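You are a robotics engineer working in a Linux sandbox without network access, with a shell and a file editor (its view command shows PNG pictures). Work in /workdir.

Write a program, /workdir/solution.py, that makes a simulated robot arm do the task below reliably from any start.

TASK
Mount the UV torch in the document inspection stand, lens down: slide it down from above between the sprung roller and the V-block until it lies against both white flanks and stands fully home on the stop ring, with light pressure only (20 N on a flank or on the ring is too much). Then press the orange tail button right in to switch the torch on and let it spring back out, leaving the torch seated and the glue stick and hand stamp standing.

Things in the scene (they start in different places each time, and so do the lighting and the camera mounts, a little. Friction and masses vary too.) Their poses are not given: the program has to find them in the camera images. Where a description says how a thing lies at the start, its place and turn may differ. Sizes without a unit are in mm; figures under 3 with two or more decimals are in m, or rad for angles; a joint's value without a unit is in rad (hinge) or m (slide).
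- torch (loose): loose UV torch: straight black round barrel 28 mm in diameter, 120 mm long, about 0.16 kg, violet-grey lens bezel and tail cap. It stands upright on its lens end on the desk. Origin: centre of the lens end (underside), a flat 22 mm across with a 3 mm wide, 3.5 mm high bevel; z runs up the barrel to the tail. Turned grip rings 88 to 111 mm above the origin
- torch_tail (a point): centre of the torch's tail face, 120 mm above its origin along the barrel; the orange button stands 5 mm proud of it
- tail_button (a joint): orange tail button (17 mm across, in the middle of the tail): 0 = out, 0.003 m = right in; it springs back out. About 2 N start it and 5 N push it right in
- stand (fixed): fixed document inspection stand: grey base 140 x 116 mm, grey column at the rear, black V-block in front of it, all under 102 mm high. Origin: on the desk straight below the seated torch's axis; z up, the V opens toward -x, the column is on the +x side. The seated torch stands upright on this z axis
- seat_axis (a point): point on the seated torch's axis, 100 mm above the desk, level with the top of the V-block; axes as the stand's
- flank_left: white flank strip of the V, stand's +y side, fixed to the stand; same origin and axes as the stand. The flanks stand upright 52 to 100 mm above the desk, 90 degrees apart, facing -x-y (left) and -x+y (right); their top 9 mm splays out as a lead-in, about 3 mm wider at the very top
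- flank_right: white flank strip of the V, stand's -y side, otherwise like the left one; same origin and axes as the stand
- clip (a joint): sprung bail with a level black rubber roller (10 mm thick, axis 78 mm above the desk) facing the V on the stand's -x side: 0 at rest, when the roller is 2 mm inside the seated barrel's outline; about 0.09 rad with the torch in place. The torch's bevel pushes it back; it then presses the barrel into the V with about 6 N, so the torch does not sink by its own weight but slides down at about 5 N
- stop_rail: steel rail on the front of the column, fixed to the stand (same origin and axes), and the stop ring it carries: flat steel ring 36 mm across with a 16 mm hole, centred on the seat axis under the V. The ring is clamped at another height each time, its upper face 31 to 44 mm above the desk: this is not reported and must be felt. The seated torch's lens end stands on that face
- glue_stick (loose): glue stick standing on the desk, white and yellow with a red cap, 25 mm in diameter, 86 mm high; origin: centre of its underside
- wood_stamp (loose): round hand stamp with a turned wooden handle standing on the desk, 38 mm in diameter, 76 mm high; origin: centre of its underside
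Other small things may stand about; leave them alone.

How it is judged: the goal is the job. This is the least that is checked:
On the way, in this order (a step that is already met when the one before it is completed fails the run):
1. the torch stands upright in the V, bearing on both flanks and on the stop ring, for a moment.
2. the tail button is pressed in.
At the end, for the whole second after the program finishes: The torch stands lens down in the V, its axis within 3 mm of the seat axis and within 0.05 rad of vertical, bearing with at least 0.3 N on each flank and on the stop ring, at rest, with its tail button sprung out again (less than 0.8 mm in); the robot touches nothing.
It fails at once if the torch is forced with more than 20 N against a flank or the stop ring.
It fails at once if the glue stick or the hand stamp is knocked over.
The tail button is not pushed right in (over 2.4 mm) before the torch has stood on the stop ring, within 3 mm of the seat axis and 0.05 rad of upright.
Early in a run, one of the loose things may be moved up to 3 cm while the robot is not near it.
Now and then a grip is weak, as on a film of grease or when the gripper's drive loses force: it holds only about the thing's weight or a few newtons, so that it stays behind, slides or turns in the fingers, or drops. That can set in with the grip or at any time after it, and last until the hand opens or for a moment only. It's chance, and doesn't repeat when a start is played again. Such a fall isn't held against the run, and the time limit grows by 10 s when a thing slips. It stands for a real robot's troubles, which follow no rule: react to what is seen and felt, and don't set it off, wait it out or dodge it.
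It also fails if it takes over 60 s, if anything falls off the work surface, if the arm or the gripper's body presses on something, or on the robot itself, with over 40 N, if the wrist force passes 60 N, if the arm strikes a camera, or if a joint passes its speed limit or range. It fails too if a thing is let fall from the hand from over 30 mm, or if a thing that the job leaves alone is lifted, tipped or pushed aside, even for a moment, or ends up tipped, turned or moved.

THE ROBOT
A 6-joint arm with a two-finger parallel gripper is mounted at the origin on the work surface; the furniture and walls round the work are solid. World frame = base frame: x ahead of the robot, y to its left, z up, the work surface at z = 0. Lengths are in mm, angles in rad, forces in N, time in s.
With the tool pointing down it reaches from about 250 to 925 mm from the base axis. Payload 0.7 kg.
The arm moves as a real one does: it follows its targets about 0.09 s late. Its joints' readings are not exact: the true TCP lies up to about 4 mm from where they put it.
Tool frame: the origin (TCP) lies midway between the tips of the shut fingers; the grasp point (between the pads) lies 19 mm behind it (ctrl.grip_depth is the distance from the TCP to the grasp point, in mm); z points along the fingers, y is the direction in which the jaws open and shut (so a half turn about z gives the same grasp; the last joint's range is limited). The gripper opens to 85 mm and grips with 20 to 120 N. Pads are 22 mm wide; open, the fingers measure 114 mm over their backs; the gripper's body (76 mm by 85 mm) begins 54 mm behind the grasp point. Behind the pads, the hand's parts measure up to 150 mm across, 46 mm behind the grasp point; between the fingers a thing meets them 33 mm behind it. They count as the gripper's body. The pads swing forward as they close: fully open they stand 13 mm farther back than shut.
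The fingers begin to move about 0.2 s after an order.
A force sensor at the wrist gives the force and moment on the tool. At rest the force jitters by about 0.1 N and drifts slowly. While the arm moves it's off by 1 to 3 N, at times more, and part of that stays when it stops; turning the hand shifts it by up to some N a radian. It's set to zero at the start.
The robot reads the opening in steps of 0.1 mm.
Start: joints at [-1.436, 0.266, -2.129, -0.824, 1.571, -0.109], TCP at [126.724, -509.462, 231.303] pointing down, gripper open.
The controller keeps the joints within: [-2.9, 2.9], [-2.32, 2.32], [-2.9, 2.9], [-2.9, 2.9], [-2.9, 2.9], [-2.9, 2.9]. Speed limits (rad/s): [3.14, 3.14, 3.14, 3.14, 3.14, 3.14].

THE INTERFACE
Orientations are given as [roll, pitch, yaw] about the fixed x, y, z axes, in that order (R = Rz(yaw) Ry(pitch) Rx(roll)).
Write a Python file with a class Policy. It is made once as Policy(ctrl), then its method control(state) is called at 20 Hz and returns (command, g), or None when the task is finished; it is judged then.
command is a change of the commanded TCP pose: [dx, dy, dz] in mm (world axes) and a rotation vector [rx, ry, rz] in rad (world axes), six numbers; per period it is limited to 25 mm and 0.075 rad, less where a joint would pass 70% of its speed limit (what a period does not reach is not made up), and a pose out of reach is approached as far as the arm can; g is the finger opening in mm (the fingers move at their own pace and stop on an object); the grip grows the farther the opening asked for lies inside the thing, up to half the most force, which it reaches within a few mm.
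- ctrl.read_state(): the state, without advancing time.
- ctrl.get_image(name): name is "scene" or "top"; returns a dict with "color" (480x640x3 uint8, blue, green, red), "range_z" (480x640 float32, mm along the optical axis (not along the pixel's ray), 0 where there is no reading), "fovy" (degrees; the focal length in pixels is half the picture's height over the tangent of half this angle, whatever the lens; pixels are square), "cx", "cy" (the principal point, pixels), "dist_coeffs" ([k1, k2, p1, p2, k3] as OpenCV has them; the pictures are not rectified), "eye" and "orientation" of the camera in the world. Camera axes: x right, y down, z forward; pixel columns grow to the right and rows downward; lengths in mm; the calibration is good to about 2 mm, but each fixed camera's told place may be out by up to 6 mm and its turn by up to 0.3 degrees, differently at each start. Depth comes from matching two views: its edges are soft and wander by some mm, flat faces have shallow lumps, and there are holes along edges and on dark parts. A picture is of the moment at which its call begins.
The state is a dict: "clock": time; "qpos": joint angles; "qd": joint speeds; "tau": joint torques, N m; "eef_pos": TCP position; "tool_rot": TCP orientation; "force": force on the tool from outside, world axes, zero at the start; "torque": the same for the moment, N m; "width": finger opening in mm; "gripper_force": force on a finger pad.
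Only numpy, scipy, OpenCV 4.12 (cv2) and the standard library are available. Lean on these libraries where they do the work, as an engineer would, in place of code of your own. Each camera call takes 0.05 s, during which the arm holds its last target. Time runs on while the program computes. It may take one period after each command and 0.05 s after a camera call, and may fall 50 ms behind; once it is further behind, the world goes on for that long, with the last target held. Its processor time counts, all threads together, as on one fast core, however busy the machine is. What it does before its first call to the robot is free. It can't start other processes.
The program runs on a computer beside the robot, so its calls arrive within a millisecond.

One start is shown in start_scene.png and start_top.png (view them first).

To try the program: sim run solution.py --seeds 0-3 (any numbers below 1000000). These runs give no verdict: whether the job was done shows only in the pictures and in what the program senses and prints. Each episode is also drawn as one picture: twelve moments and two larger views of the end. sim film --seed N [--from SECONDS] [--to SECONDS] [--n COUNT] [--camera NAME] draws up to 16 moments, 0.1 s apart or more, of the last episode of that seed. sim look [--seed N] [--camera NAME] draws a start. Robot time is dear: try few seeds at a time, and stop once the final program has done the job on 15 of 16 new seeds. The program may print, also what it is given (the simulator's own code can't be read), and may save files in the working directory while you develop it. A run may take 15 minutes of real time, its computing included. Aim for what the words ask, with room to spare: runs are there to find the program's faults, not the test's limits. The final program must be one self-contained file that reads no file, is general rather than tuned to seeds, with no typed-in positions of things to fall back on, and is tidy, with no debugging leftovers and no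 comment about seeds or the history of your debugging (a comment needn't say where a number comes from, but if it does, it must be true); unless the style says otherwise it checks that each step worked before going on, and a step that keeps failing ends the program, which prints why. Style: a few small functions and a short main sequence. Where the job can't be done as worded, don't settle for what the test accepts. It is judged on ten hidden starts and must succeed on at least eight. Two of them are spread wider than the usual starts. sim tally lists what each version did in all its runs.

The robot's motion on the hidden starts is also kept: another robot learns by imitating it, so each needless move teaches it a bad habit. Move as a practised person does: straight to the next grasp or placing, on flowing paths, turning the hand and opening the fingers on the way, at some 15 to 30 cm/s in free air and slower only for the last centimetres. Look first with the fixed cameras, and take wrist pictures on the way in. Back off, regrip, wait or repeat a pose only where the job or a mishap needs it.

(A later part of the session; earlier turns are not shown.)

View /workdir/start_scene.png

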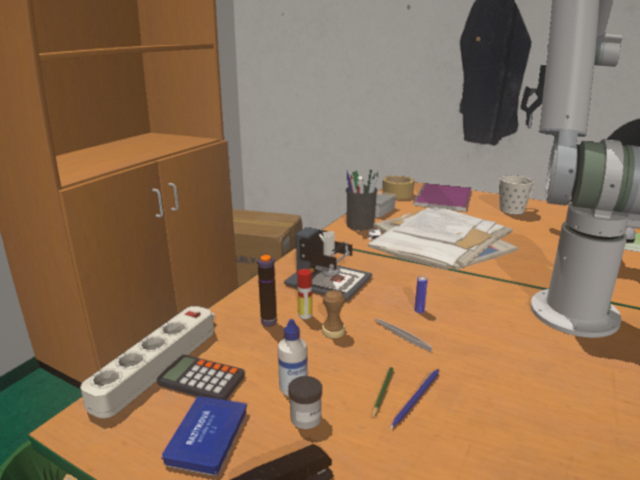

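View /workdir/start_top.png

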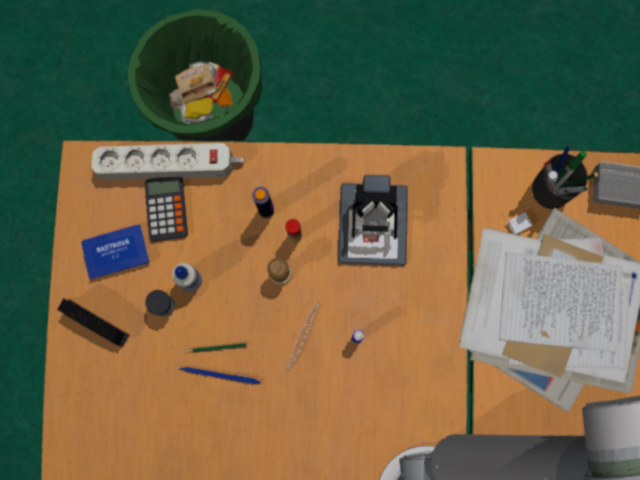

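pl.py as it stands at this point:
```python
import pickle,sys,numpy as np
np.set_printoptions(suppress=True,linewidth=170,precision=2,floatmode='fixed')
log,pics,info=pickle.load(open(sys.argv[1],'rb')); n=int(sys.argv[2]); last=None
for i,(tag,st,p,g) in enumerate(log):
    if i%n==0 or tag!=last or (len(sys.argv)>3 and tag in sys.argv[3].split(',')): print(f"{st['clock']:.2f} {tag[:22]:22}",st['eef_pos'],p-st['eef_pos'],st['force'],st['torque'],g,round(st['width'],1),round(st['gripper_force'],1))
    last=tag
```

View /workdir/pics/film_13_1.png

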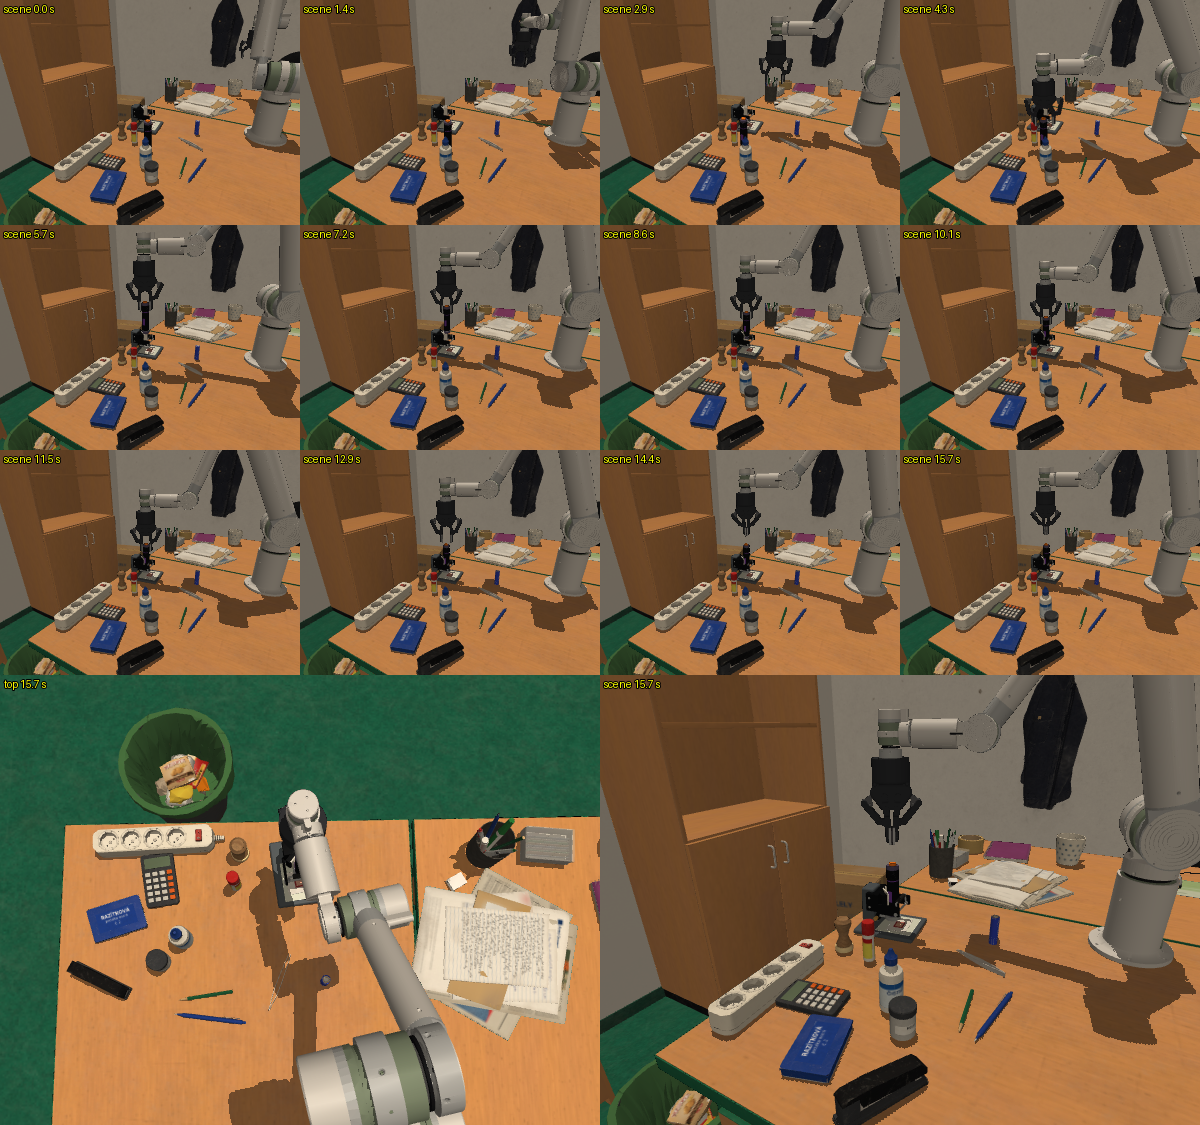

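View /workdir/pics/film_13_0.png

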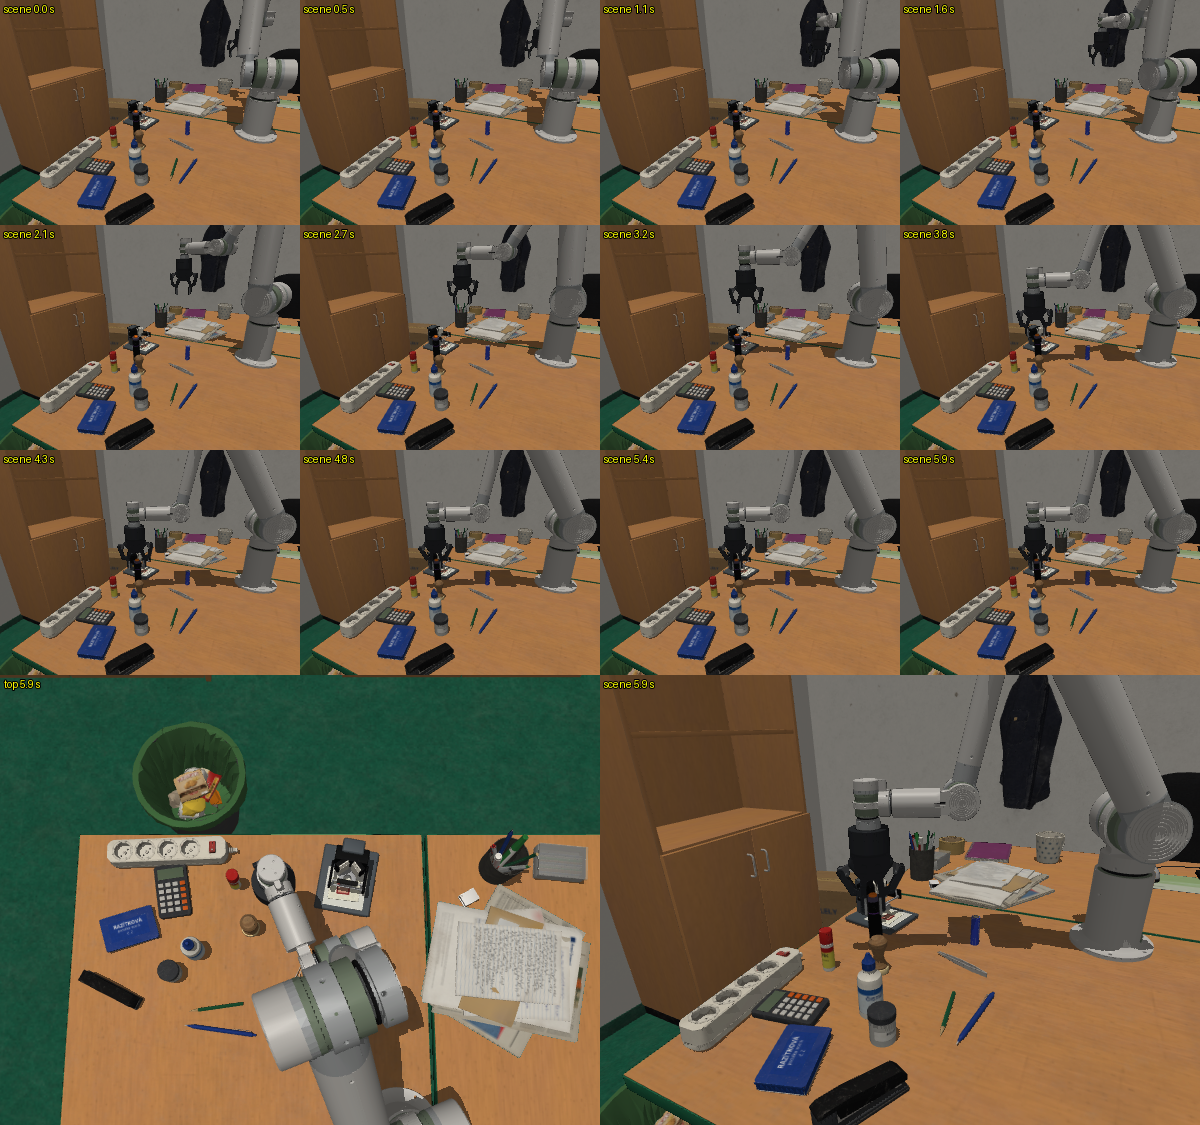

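```bash
cd /workdir; python3 pl.py data/r_519_294.pkl 1 | awk '$1>4.4' | awk '($1<5.3) || ($1>8 && NR%3==0)|| $1>11' | cut -c1-135; cat > j1.py <<'E'
import pickle,numpy as np
np.set_printoptions(suppress=True,linewidth=170,precision=2,floatmode='fixed')
log,_,_=pickle.load(open('data/r_383_327.pkl','rb'))
q0=None
for tag,st,p,g in log:
    if st['clock']>12.2:
        if q0 is None: q0=st['qpos']
        print(round(st['clock'],2),(st['qpos']-q0)*1000,st['tau'],st['tool_rot'][:2]%np.pi)
E
python3 j1.py
```

```text
4.41 grasp/fingers          [528.03 302.99  93.71] [-0.68 -0.20 -3.71] [-0.25  0.01 -0.42] [-0.00  0.00  0.00] 20 54.0 0.0
4.46 grasp/fingers          [527.78 302.87  92.15] [-0.43 -0.07 -2.15] [-0.18  0.29 -0.12] [ 0.01  0.01 -0.01] 20 54.0 0.0
4.51 grasp/fingers          [527.78 302.85  91.74] [-0.43 -0.05 -1.74] [-0.03  0.30  0.04] [ 0.01 -0.00 -0.02] 20 54.0 0.0
4.56 grasp/fingers          [527.88 302.88  91.78] [-0.52 -0.08 -1.78] [0.12 0.17 0.24] [-0.00 -0.02  0.01] 20 54.0 0.0
4.61 grasp/fingers          [527.91 302.88  91.81] [-0.56 -0.09 -1.81] [0.14 0.08 0.18] [0.01 0.00 0.00] 20 48.1 0.0
4.66 grasp/fingers          [527.85 302.85  91.77] [-0.50 -0.05 -1.77] [0.21 0.26 0.27] [ 0.00  0.00 -0.00] 20 40.7 0.0
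4.71 grasp/fingers          [527.86 302.84  91.77] [-0.50 -0.05 -1.77] [0.83 0.43 0.69] [ 0.03 -0.06 -0.00] 20 33.3 0.0
4.76 grasp/fingers          [527.98 302.89  91.76] [-0.63 -0.09 -1.76] [ 0.00 -0.23  7.69] [-0.16  0.31 -0.01] 20 26.5 61.0
4.81 carry/glide            [528.02 302.92  91.78] [-0.67 -0.13 -0.03] [-1.02 -0.10  4.81] [-0.17  0.39 -0.01] 20 26.5 59.0
4.86 carry/glide            [528.02 302.92  91.79] [-0.67 -0.13  3.46] [-0.81 -0.37  4.78] [-0.17  0.38 -0.00] 20 26.5 59.0
4.91 carry/glide            [528.02 302.92  91.78] [-0.67 -0.13  8.72] [-0.98 -0.28  5.16] [-0.16  0.36 -0.01] 20 26.5 59.0
4.96 carry/glide            [527.44 302.65  91.84] [-0.09  0.14 15.66] [ 0.73  0.42 -0.02] [ 0.09 -0.16 -0.00] 20 26.5 59.1
5.01 carry/glide            [525.43 301.73  92.71] [ 1.91  1.02 23.54] [ 0.07 -0.36 -3.74] [ 0.02  0.01 -0.01] 20 26.5 58.9
5.06 carry/glide            [523.81 300.99  96.61] [ 3.51  1.68 30.14] [-0.13 -0.04 -3.11] [ 0.03 -0.01 -0.01] 20 26.5 58.9
5.11 carry/glide            [522.80 300.54 103.27] [ 4.46  1.93 35.73] [-0.01 -0.99 -3.62] [ 0.00  0.01 -0.01] 20 26.5 58.9
5.16 carry/glide            [522.65 300.47 112.32] [ 4.50  1.59 39.17] [-0.52 -0.42 -2.55] [ 0.01 -0.00  0.00] 20 26.5 58.9
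5.21 carry/glide            [522.79 300.53 123.30] [ 4.15  0.77 40.67] [ 0.11 -0.55 -3.26] [ 0.03 -0.01 -0.01] 20 26.5 58.9
5.26 carry/glide            [522.96 300.61 135.57] [ 3.61 -0.63 40.82] [ 0.74  0.34 -1.33] [ 0.02 -0.02  0.02] 20 26.5 58.9
8.06 seat_torch/slide/feel_ [441.49  -6.05 179.87] [ 0.06  0.34 -2.44] [ 0.01  0.10 -1.25] [0.01 0.01 0.02] 20 26.5 58.8
8.21 seat_torch/slide/feel_ [441.69  -6.06 177.76] [-0.15  0.35 -3.33] [-0.10  0.05 -1.51] [ 0.01  0.01 -0.00] 20 26.5 58.8
8.36 seat_torch/slide/feel_ [441.58  -6.04 174.62] [-0.07  0.34 -3.19] [-0.16  0.08 -1.52] [ 0.01 -0.01 -0.01] 20 26.5 58.8
8.56 seat_torch/slide/feel_ [441.65  -6.04 171.68] [-0.13  0.33 -3.25] [ 0.24 -0.08 -1.52] [ 0.00 -0.01  0.01] 20 26.5 58.8
8.71 seat_torch/slide/feel_ [442.34  -6.12 169.25] [-0.69  0.38 -3.82] [1.18 0.08 0.90] [ 0.04 -0.24  0.01] 20 26.5 59.0
8.91 seat_torch/slide/feel_ [442.44  -6.01 165.97] [-0.55  0.38 -5.00] [2.15 0.99 0.66] [ 0.21 -0.60  0.03] 20 26.5 59.3
9.11 seat_torch/slide/feel_ [442.30  -5.98 159.99] [-0.11  0.48 -4.27] [ 3.10  0.86 -0.17] [ 0.20 -0.87  0.01] 20 26.5 59.5
9.26 seat_torch/slide/feel_ [442.49  -6.02 155.85] [ 0.11  0.61 -5.39] [ 2.80  0.96 -0.08] [ 0.19 -0.67  0.02] 20 26.5 59.5
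9.46 seat_torch/slide/feel_ [442.67  -6.04 150.38] [ 0.29  0.78 -5.13] [2.29 0.89 0.87] [ 0.17 -0.51  0.01] 20 26.5 59.5
9.66 seat_torch/slide/feel_ [442.86  -6.07 144.65] [ 0.38  0.91 -4.64] [1.95 0.85 0.84] [ 0.20 -0.35  0.01] 20 26.5 59.3
9.86 seat_torch/slide/feel_ [442.97  -6.07 138.62] [ 0.46  1.04 -1.05] [ 1.97  1.42 -0.19] [ 0.29 -0.43  0.02] 20 26.5 59.2
10.01 seat_torch/slide/feel_ [443.10  -6.14 137.61] [ 0.42  1.30 -1.10] [0.37 1.60 0.68] [ 0.31 -0.07  0.01] 20 26.5 59.1
10.16 seat_torch/slide/feel_ [443.18  -6.03 136.75] [ 0.33  1.38 -1.29] [-0.06  1.18  0.55] [ 0.20  0.06 -0.01] 20 26.5 59.0
10.31 seat_torch/slide/feel_ [443.22  -5.68 135.72] [ 0.22  1.01 -1.31] [-0.23 -0.59  0.48] [-0.18  0.18  0.02] 20 26.5 58.9
10.46 seat_torch/slide/feel_ [443.24  -5.57 134.70] [ 0.10  0.70 -1.34] [-0.54 -1.40  0.62] [-0.35  0.24  0.03] 20 26.5 58.8
10.61 seat_torch/slide/feel_ [443.24  -5.57 133.70] [ 0.00  0.49 -1.39] [-0.42 -1.39  0.46] [-0.34  0.23  0.01] 20 26.5 58.8
10.81 seat_torch/slide/feel_ [443.23  -5.57 132.48] [-0.05  0.33 -1.22] [-0.18 -0.97  0.57] [-0.31  0.19 -0.01] 20 26.5 58.8
10.96 seat_torch/slide/feel_ [443.22  -5.55 131.72] [-0.11  0.08 -1.50] [-0.15 -1.68  0.58] [-0.38  0.21  0.01] 20 26.5 58.8
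11.01 seat_torch/slide/feel_ [443.21  -5.53 131.37] [-0.12 -0.04 -1.50] [-0.14 -1.82  0.75] [-0.41  0.17  0.01] 20 26.5 58.8
11.06 seat_torch/slide/feel_ [443.20  -5.51 131.01] [-0.13 -0.16 -1.50] [-0.14 -1.91  0.57] [-0.44  0.16  0.01] 20 26.5 58.8
11.11 seat_torch/slide/feel_ [443.20  -5.49 130.66] [-0.15 -0.27 -1.49] [-0.24 -1.86  0.73] [-0.49  0.17  0.00] 20 26.5 58.8
11.16 seat_torch/slide/feel_ [443.21  -5.48 130.32] [-0.19 -0.38 -1.50] [-0.49 -1.83  2.40] [-0.51  0.22  0.01] 20 26.5 59.0
11.21 seat_torch/slide/feel_ [443.43  -5.52 130.25] [-0.57 -0.43 -0.96] [-3.01 -1.77  8.29] [-0.50  0.94  0.00] 20 26.5 59.2
11.26 seat_torch/slide/feel_ [443.52  -5.53 130.21] [-0.90 -0.49  0.03] [-4.54 -1.31 11.56] [-0.49  1.31 -0.01] 20 26.5 59.4
11.31 seat_torch/slide/feel_ [443.49  -5.52 130.21] [-1.06 -0.57  0.95] [-3.67 -1.45 11.29] [-0.50  1.11 -0.01] 20 26.5 59.4
11.36 switch_on/fingers      [443.48  -5.52 130.21] [-1.06 -0.57  0.95] [-3.88 -1.57 11.02] [-0.49  1.10 -0.01] 42 26.5 59.4
11.41 switch_on/fingers      [443.43  -5.51 130.22] [-1.01 -0.58  0.94] [-1.97 -1.54  8.43] [-0.48  0.72  0.01] 42 26.5 59.1
11.46 switch_on/fingers      [443.30  -5.49 130.24] [-0.88 -0.60  0.92] [-0.36 -1.83  6.77] [-0.53  0.29 -0.01] 42 26.5 59.1
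11.51 switch_on/fingers      [443.28  -5.49 130.24] [-0.85 -0.61  0.93] [-0.11 -1.98  7.25] [-0.52  0.22 -0.01] 42 26.5 59.2
11.56 switch_on/fingers      [443.28  -5.49 130.24] [-0.85 -0.61  0.92] [ 0.00 -1.91  7.36] [-0.52  0.22 -0.00] 42 26.5 59.2
11.61 switch_on/fingers      [442.79  -4.96 129.79] [-0.36 -1.13  1.37] [-0.07  0.60  0.17] [ 0.04  0.00 -0.01] 42 32.4 0.0
11.66 switch_on/fingers      [442.43  -4.91 129.51] [-0.01 -1.18  1.65] [-0.01  0.11  0.24] [-0.00  0.00 -0.02] 42 39.8 0.0
11.71 switch_on/glide        [442.28  -4.89 129.45] [ 0.18 -1.18  3.46] [ 0.17 -0.01  0.12] [ 0.00  0.00 -0.01] 42 41.9 0.0
11.76 switch_on/glide        [442.17  -4.88 129.68] [ 0.37 -1.16  6.73] [0.50 0.19 0.10] [-0.00 -0.01  0.01] 42 42.0 0.0
11.81 switch_on/glide        [441.53  -4.79 130.31] [ 1.13 -1.18 11.35] [ 0.64 -0.28 -0.00] [-0.01 -0.02 -0.00] 42 42.0 0.0
11.86 switch_on/glide        [440.08  -4.58 131.88] [ 2.73 -1.30 16.77] [ 0.53 -0.29 -0.40] [ 0.00 -0.03 -0.01] 42 42.0 0.0
11.91 switch_on/glide        [438.73  -4.39 135.15] [ 4.26 -1.40 21.00] [-0.01  0.28 -0.76] [ 0.01  0.01 -0.00] 42 42.0 0.0
11.96 switch_on/glide        [438.55  -4.36 140.62] [ 4.58 -1.35 22.26] [-0.05  0.32  0.06] [0.01 0.01 0.00] 42 42.0 0.0
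12.01 switch_on/glide        [438.97  -4.42 147.65] [ 4.29 -1.22 20.87] [-0.11 -0.13  0.17] [ 0.01 -0.00 -0.01] 0 42.0 0.0
12.06 switch_on/glide        [439.58  -4.51 155.17] [ 3.78 -1.08 17.88] [ 0.04  0.22 -0.12] [ 0.01 -0.01  0.00] 0 42.0 0.0
12.11 switch_on/glide        [440.13  -4.58 162.13] [ 3.31 -0.97 14.31] [ 0.03  0.22 -0.00] [-0.00 -0.02 -0.00] 0 42.0 0.0
12.16 switch_on/glide        [440.49  -4.64 167.94] [ 2.99 -0.89 10.66] [0.20 0.50 0.21] [ 0.01 -0.01 -0.00] 0 42.0 0.0
12.21 switch_on/glide        [440.71  -4.66 172.46] [ 2.78 -0.86  6.32] [ 0.71 -0.41  0.39] [0.02 0.00 0.02] 0 42.0 0.0
12.26 switch_on/fingers      [440.94  -4.70 175.72] [ 2.54 -0.83  3.06] [ 0.25 -0.31  0.30] [ 0.02  0.01 -0.01] 0 36.1 0.0
12.31 switch_on/fingers      [441.47  -4.77 177.69] [ 2.02 -0.75  1.09] [ 0.38 -0.02  0.34] [-0.01 -0.00  0.01] 0 28.7 0.0
12.36 switch_on/fingers      [441.88  -4.83 178.34] [ 1.60 -0.69  0.44] [0.14 0.20 0.17] [ 0.00 -0.00 -0.01] 0 21.2 0.0
12.41 switch_on/fingers      [442.07  -4.86 178.42] [ 1.41 -0.66  0.36] [-0.03  0.19 -0.06] [ 0.02 -0.00  0.01] 0 13.8 0.0
12.46 switch_on/fingers      [442.29  -4.92 178.54] [ 1.19 -0.61  0.24] [ 0.47 -0.08 -0.12] [ 0.01 -0.01 -0.01] 0 6.2 0.0
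12.51 switch_on/glide        [442.54  -5.02 178.69] [ 0.95 -0.50 -1.66] [ 0.18 -0.21  0.03] [ 0.01 -0.01  0.00] 0 0.4 0.0
12.56 switch_on/glide        [442.73  -5.08 178.82] [ 0.75 -0.44 -4.29] [ 0.19 -0.02  0.14] [ 0.01 -0.01  0.00] 0 0.0 0.0
12.61 switch_on/glide        [442.80  -5.12 178.82] [ 0.69 -0.41 -6.79] [-0.48 -0.18 -0.22] [ 0.02  0.03 -0.01] 0 0.0 0.0
12.66 switch_on/glide        [444.14  -5.33 178.76] [-0.65 -0.19 -9.23] [ 0.05 -0.17  0.68] [0.01 0.02 0.00] 0 0.0 0.0
12.71 switch_on/glide        [445.90  -5.60 177.80] [ -2.42   0.08 -10.67] [ 0.61 -0.31  1.22] [ 0.01 -0.03 -0.01] 0 0.0 0.0
12.76 switch_on/glide        [446.41  -5.69 175.37] [-2.93  0.17 -8.59] [ 0.55 -0.18  0.83] [ 0.01 -0.01  0.01] 0 0.0 0.0
12.81 switch_on/feel_down    [445.82  -5.62 172.10] [-2.34  0.10 -5.82] [0.07 0.34 0.47] [0.00 0.01 0.00] 0 0.0 0.0
12.86 switch_on/feel_down    [444.90  -5.50 169.34] [-1.42 -0.03 -3.56] [ 0.05  0.61 -0.26] [0.00 0.01 0.00] 0 0.0 0.0
12.91 switch_on/feel_down    [444.39  -5.43 167.84] [-0.90 -0.09 -2.56] [ 0.04  0.23 -0.35] [0.01 0.01 0.00] 0 0.0 0.0
12.96 switch_on/feel_down    [444.26  -5.42 167.13] [-0.77 -0.10 -2.35] [ 0.49 -0.07  0.03] [ 0.01 -0.01  0.00] 0 0.0 0.0
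13.01 switch_on/feel_down    [444.20  -5.48 166.64] [-0.72 -0.04 -2.36] [ 0.24  0.22 -0.02] [ 0.01 -0.01  0.01] 0 0.0 0.0
13.06 switch_on/feel_down    [444.11  -5.64 166.14] [-0.63  0.11 -2.36] [ 0.31 -0.02  0.11] [ 0.00 -0.01  0.00] 0 0.0 0.0
13.11 switch_on/feel_down    [444.07  -5.75 165.65] [-0.58  0.22 -2.37] [0.09 0.28 2.23] [ 0.08  0.06 -0.00] 0 0.0 1.0
13.16 switch_on/feel_down    [444.14  -5.81 165.26] [-0.66  0.29 -2.48] [-0.61  0.59  2.49] [0.13 0.13 0.01] 0 0.0 1.2
13.21 switch_on/feel_down    [444.14  -5.83 164.79] [-0.65  0.31 -2.51] [-0.49  0.66  2.82] [ 0.14  0.11 -0.01] 0 0.0 1.4
13.26 switch_on/feel_down    [444.14  -5.84 164.29] [-0.65  0.31 -2.51] [-0.55  1.22  3.63] [ 0.15  0.11 -0.00] 0 0.0 1.7
13.31 switch_on/feel_down    [444.13  -5.84 163.78] [-0.65  0.32 -2.50] [-0.56  1.06  3.89] [0.16 0.11 0.00] 0 0.0 1.9
13.36 switch_on/feel_down    [444.13  -5.84 163.26] [-0.65  0.32 -2.48] [-0.47  0.86  4.50] [0.18 0.13 0.01] 0 0.0 2.2
13.41 switch_on/feel_down    [444.13  -5.84 162.75] [-0.65  0.32 -2.47] [-0.59  0.86  4.80] [0.17 0.12 0.01] 0 0.0 2.4
13.46 switch_on/feel_down    [444.49  -5.91 162.58] [-1.01  0.39 -1.93] [-2.98  0.64 11.58] [ 0.16  0.60 -0.01] 0 0.0 5.6
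13.51 switch_on/feel_down    [444.84  -5.96 162.54] [-1.36  0.44 -1.06] [-4.09  1.12 14.55] [0.17 0.83 0.00] 0 0.0 7.2
13.56 switch_on/feel_down    [444.94  -5.97 162.55] [-1.45  0.45 -0.32] [-4.26  0.82 14.10] [0.15 0.83 0.00] 0 0.0 6.9
13.61 switch_on/glide        [444.94  -5.97 162.55] [-1.45  0.45  2.19] [-4.29  0.90 14.02] [0.17 0.82 0.00] 0 0.0 7.0
13.66 switch_on/glide        [444.87  -5.97 162.52] [-1.39  0.45  6.48] [-2.80  0.78 15.65] [ 0.12  0.59 -0.01] 0 0.0 7.8
13.71 switch_on/glide        [443.90  -5.83 162.61] [-0.42  0.31 12.39] [ 1.17 -0.08  9.53] [ 0.04 -0.26  0.01] 0 0.0 4.9
13.76 switch_on/glide        [441.90  -5.62 163.42] [ 1.59  0.10 19.08] [ 2.03 -0.56  3.16] [-0.05 -0.41 -0.01] 0 0.0 2.2
13.81 switch_on/glide        [440.61  -5.45 166.52] [ 2.87 -0.08 23.01] [ 0.83 -0.31  0.12] [-0.00 -0.07  0.00] 0 0.0 0.0
13.86 switch_on/glide        [439.38  -5.27 171.40] [ 4.10 -0.26 24.09] [-0.04 -0.37 -1.59] [ 0.01 -0.00  0.00] 0 0.0 0.0
13.91 switch_on/glide        [439.30  -5.25 178.13] [ 4.18 -0.27 22.20] [-0.14  0.26  0.07] [ 0.01 -0.01  0.01] 0 0.0 0.0
13.96 switch_on/glide        [439.80  -5.32 185.21] [ 3.68 -0.20 18.83] [0.11 0.60 0.68] [-0.00 -0.03  0.00] 0 0.0 0.0
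14.01 switch_on/glide        [440.21  -5.38 191.41] [ 3.28 -0.14 15.16] [-0.40 -0.62  0.56] [ 0.01 -0.02 -0.02] 0 0.0 0.0
14.06 switch_on/glide        [440.41  -5.41 196.31] [ 3.07 -0.11 10.92] [ 0.22 -0.16  0.74] [-0.00 -0.00 -0.01] 0 0.0 0.0
14.11                        [440.54  -5.43 199.92] [ 2.95 -0.09  7.31] [ 0.75 -0.04  0.52] [-0.00  0.00 -0.00] 0 0.0 0.0
12.22 [0.00 0.00 0.00 0.00 0.00 0.00] [ -7.01 -21.15   1.04  -1.14  -0.49   0.08] [0.00 3.14]
12.27 [ 0.01  0.11 -0.37  0.95  0.02  0.00] [ -6.96 -21.93   1.89  -1.43  -0.43   0.09] [0.00 3.14]
12.32 [-0.01  0.14 -0.63  1.78  0.01  0.00] [ -6.95 -24.19   1.85  -1.48  -0.54   0.13] [3.14 3.14]
12.37 [-0.00  0.14 -0.67  2.56 -0.09  0.00] [ -6.90 -26.49   1.80  -1.47  -0.55   0.18] [3.14 3.14]
12.42 [-0.01  0.08 -0.67  3.54 -0.32  0.00] [ -6.85 -32.58   2.33  -1.29  -0.46   0.26] [3.14 3.14]
12.47 [-0.01 -1.79 -0.69  7.66 -0.40 -0.00] [ -6.88 -37.60   4.59  -1.26  -0.47   0.36] [3.14 0.00]
12.52 [-0.01 -7.74 -0.69 16.67 -0.46  0.00] [ -6.92 -39.80   8.90  -1.21  -0.48   0.44] [3.13 0.00]
12.57 [ -0.01 -18.54  -0.19  31.33  -0.50   0.00] [ -6.98 -39.65  12.74  -1.35  -0.51   0.39] [3.13 0.00]
12.62 [ -0.01 -33.68   3.53  51.18  -0.50  -0.00] [ -7.15 -36.61  12.33  -1.35  -0.49   0.36] [3.13 0.00]
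12.67 [ -0.01 -51.43   9.62  73.73  -0.50  -0.00] [ -7.23 -30.96  11.41  -1.39  -0.49   0.40] [3.13 0.00]
12.72 [ -0.01 -69.18  16.26  95.82  -0.50  -0.00] [ -7.32 -26.06  10.96  -1.38  -0.54   0.33] [3.13 0.00]
12.77 [ -0.00 -84.76  22.33 115.47  -0.50   0.00] [ -7.34 -23.68  10.92  -1.38  -0.49   0.32] [3.13 0.00]
12.82 [ -0.00 -97.32  27.41 131.85  -0.50   0.00] [ -7.44 -22.79  11.01  -1.44  -0.47   0.28] [3.14 0.00]
12.87 [   0.00 -106.68   31.67  144.60   -0.50    0.00] [ -7.55 -21.66  11.29  -1.52  -0.48   0.30] [3.14 0.00]
12.92 [  -0.00 -112.61   35.12  152.57   -0.50    0.00] [ -7.65 -20.97  10.94  -1.58  -0.54   0.34] [3.14 3.14]
12.97 [  -0.01 -115.15   37.26  156.07   -0.50    0.00] [ -7.75 -22.91  11.09  -1.43  -0.60   0.37] [3.14 3.14]
13.02 [  -0.01 -115.52   38.32  157.53   -0.50    0.00] [ -7.86 -25.06  11.44  -1.39  -0.56   0.39] [3.14 3.14]
13.07 [  -0.00 -115.51   38.88  158.27   -0.55    0.00] [ -7.89 -24.53  11.78  -1.50  -0.47   0.47] [3.14 3.14]
13.12 [  -0.01 -115.52   39.35  158.49   -0.75    0.00] [ -7.98 -24.35  11.81  -1.49  -0.49   0.43] [3.14 3.14]
13.17 [  -0.07 -115.52   39.74  158.52   -0.75    0.00] [ -7.27 -19.36  11.37  -2.06  -0.51   0.53] [3.14 3.14]
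13.22 [  -0.40 -115.51   39.73  158.44   -0.75    0.00] [-6.58 -5.92  9.57 -3.96 -0.46  0.50] [3.14 3.14]
13.27 [  -0.58 -113.93   39.75  153.13   -0.75    0.00] [-6.75 -2.22  6.55 -3.67 -0.46  0.59] [0.00 3.14]
13.32 [  -0.65 -109.35   39.76  144.04   -0.75   -0.00] [-6.76 -4.10  2.94 -3.44 -0.43  0.61] [0.01 3.14]
13.37 [  -0.67 -102.90   39.05  134.88   -0.75    0.00] [-6.69 -6.30  1.67 -3.44 -0.46  0.62] [0.01 3.14]
13.42 [ -0.67 -95.92  36.42 126.60  -0.75   0.31] [ -6.53 -11.25   2.78  -3.35  -0.42   0.50] [0.01 3.14]
13.47 [ -0.68 -90.61  33.85 121.50  -0.75   0.30] [ -6.42 -12.81   2.84  -3.24  -0.51   0.49] [0.00 3.14]
13.52 [ -0.67 -87.80  32.76 117.21  -0.75   0.30] [-6.30 -9.42  1.58 -2.83 -0.52  0.57] [0.00 3.14]
13.57 [ -0.67 -86.29  31.92 114.66  -0.75   0.30] [-6.17 -7.44  1.16 -2.69 -0.43  0.52] [0.00 3.14]
13.62 [ -0.67 -85.12  31.14 112.39  -0.75   0.30] [-6.06 -6.44  0.72 -2.50 -0.43  0.53] [0.00 3.14]
13.67 [ -0.67 -84.10  30.58 109.71  -0.76   0.30] [-6.01 -4.65  0.09 -1.88 -0.43  0.50] [0.01 3.14]
13.72 [ -0.67 -83.48  30.25 107.50  -0.75   0.30] [-5.99 -4.01  0.02 -1.76 -0.41  0.54] [0.01 3.14]
13.77 [ -0.66 -83.36  30.12 106.92  -0.75   0.31] [-6.01 -5.72  0.18 -1.72 -0.46  0.54] [0.01 3.14]
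13.82 [ -0.67 -83.36  30.13 106.92  -0.75   0.31] [ -5.96 -10.22   0.89  -1.08  -0.43   0.59] [0.01 3.14]
13.87 [ -0.67 -83.36  30.13 106.92  -0.75   0.30] [ -5.96 -14.42   1.58  -0.30  -0.45   0.61] [0.01 3.14]
13.92 [ -0.67 -83.39  30.19 107.33  -0.75   0.31] [ -5.98 -22.91   3.02   0.61  -0.48   0.53] [0.01 3.14]
13.97 [ -0.68 -84.85  30.23 111.14  -0.75   0.30] [ -5.95 -29.45   6.25   1.15  -0.48   0.52] [0.01 3.14]
14.02 [ -0.68 -89.76  30.37 123.48  -0.75   0.30] [ -5.99 -34.97  10.28  -0.12  -0.52   0.53] [3.14 3.14]
14.07 [ -0.68 -99.06  33.00 141.47  -0.75   0.30] [ -6.02 -36.91  11.55  -0.47  -0.45   0.58] [3.13 0.00]
14.12 [  -0.67 -112.63   37.88  165.10   -0.75    0.30] [ -5.99 -34.87  13.37  -1.54  -0.44   0.57] [3.13 0.00]
14.17 [  -0.67 -128.62   44.62  188.92   -0.75    0.31] [ -5.97 -29.27  12.89  -1.52  -0.43   0.55] [3.13 0.00]
14.22 [  -0.67 -144.42   52.25  210.51   -0.75    0.31] [ -5.96 -24.82  11.99  -1.40  -0.47   0.51] [3.13 0.00]
14.27 [  -0.67 -158.15   59.26  229.41   -0.75    0.30] [ -5.99 -22.75  11.73  -1.38  -0.50   0.56] [3.13 0.00]
14.32 [  -0.67 -169.07   65.02  245.03   -0.75    0.30] [ -5.93 -22.76  12.12  -1.41  -0.48   0.48] [3.13 0.00]
14.37 [  -0.67 -177.38   69.85  257.38   -0.75    0.31] [ -5.80 -21.87  12.08  -1.55  -0.45   0.59] [3.13 0.00]
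```

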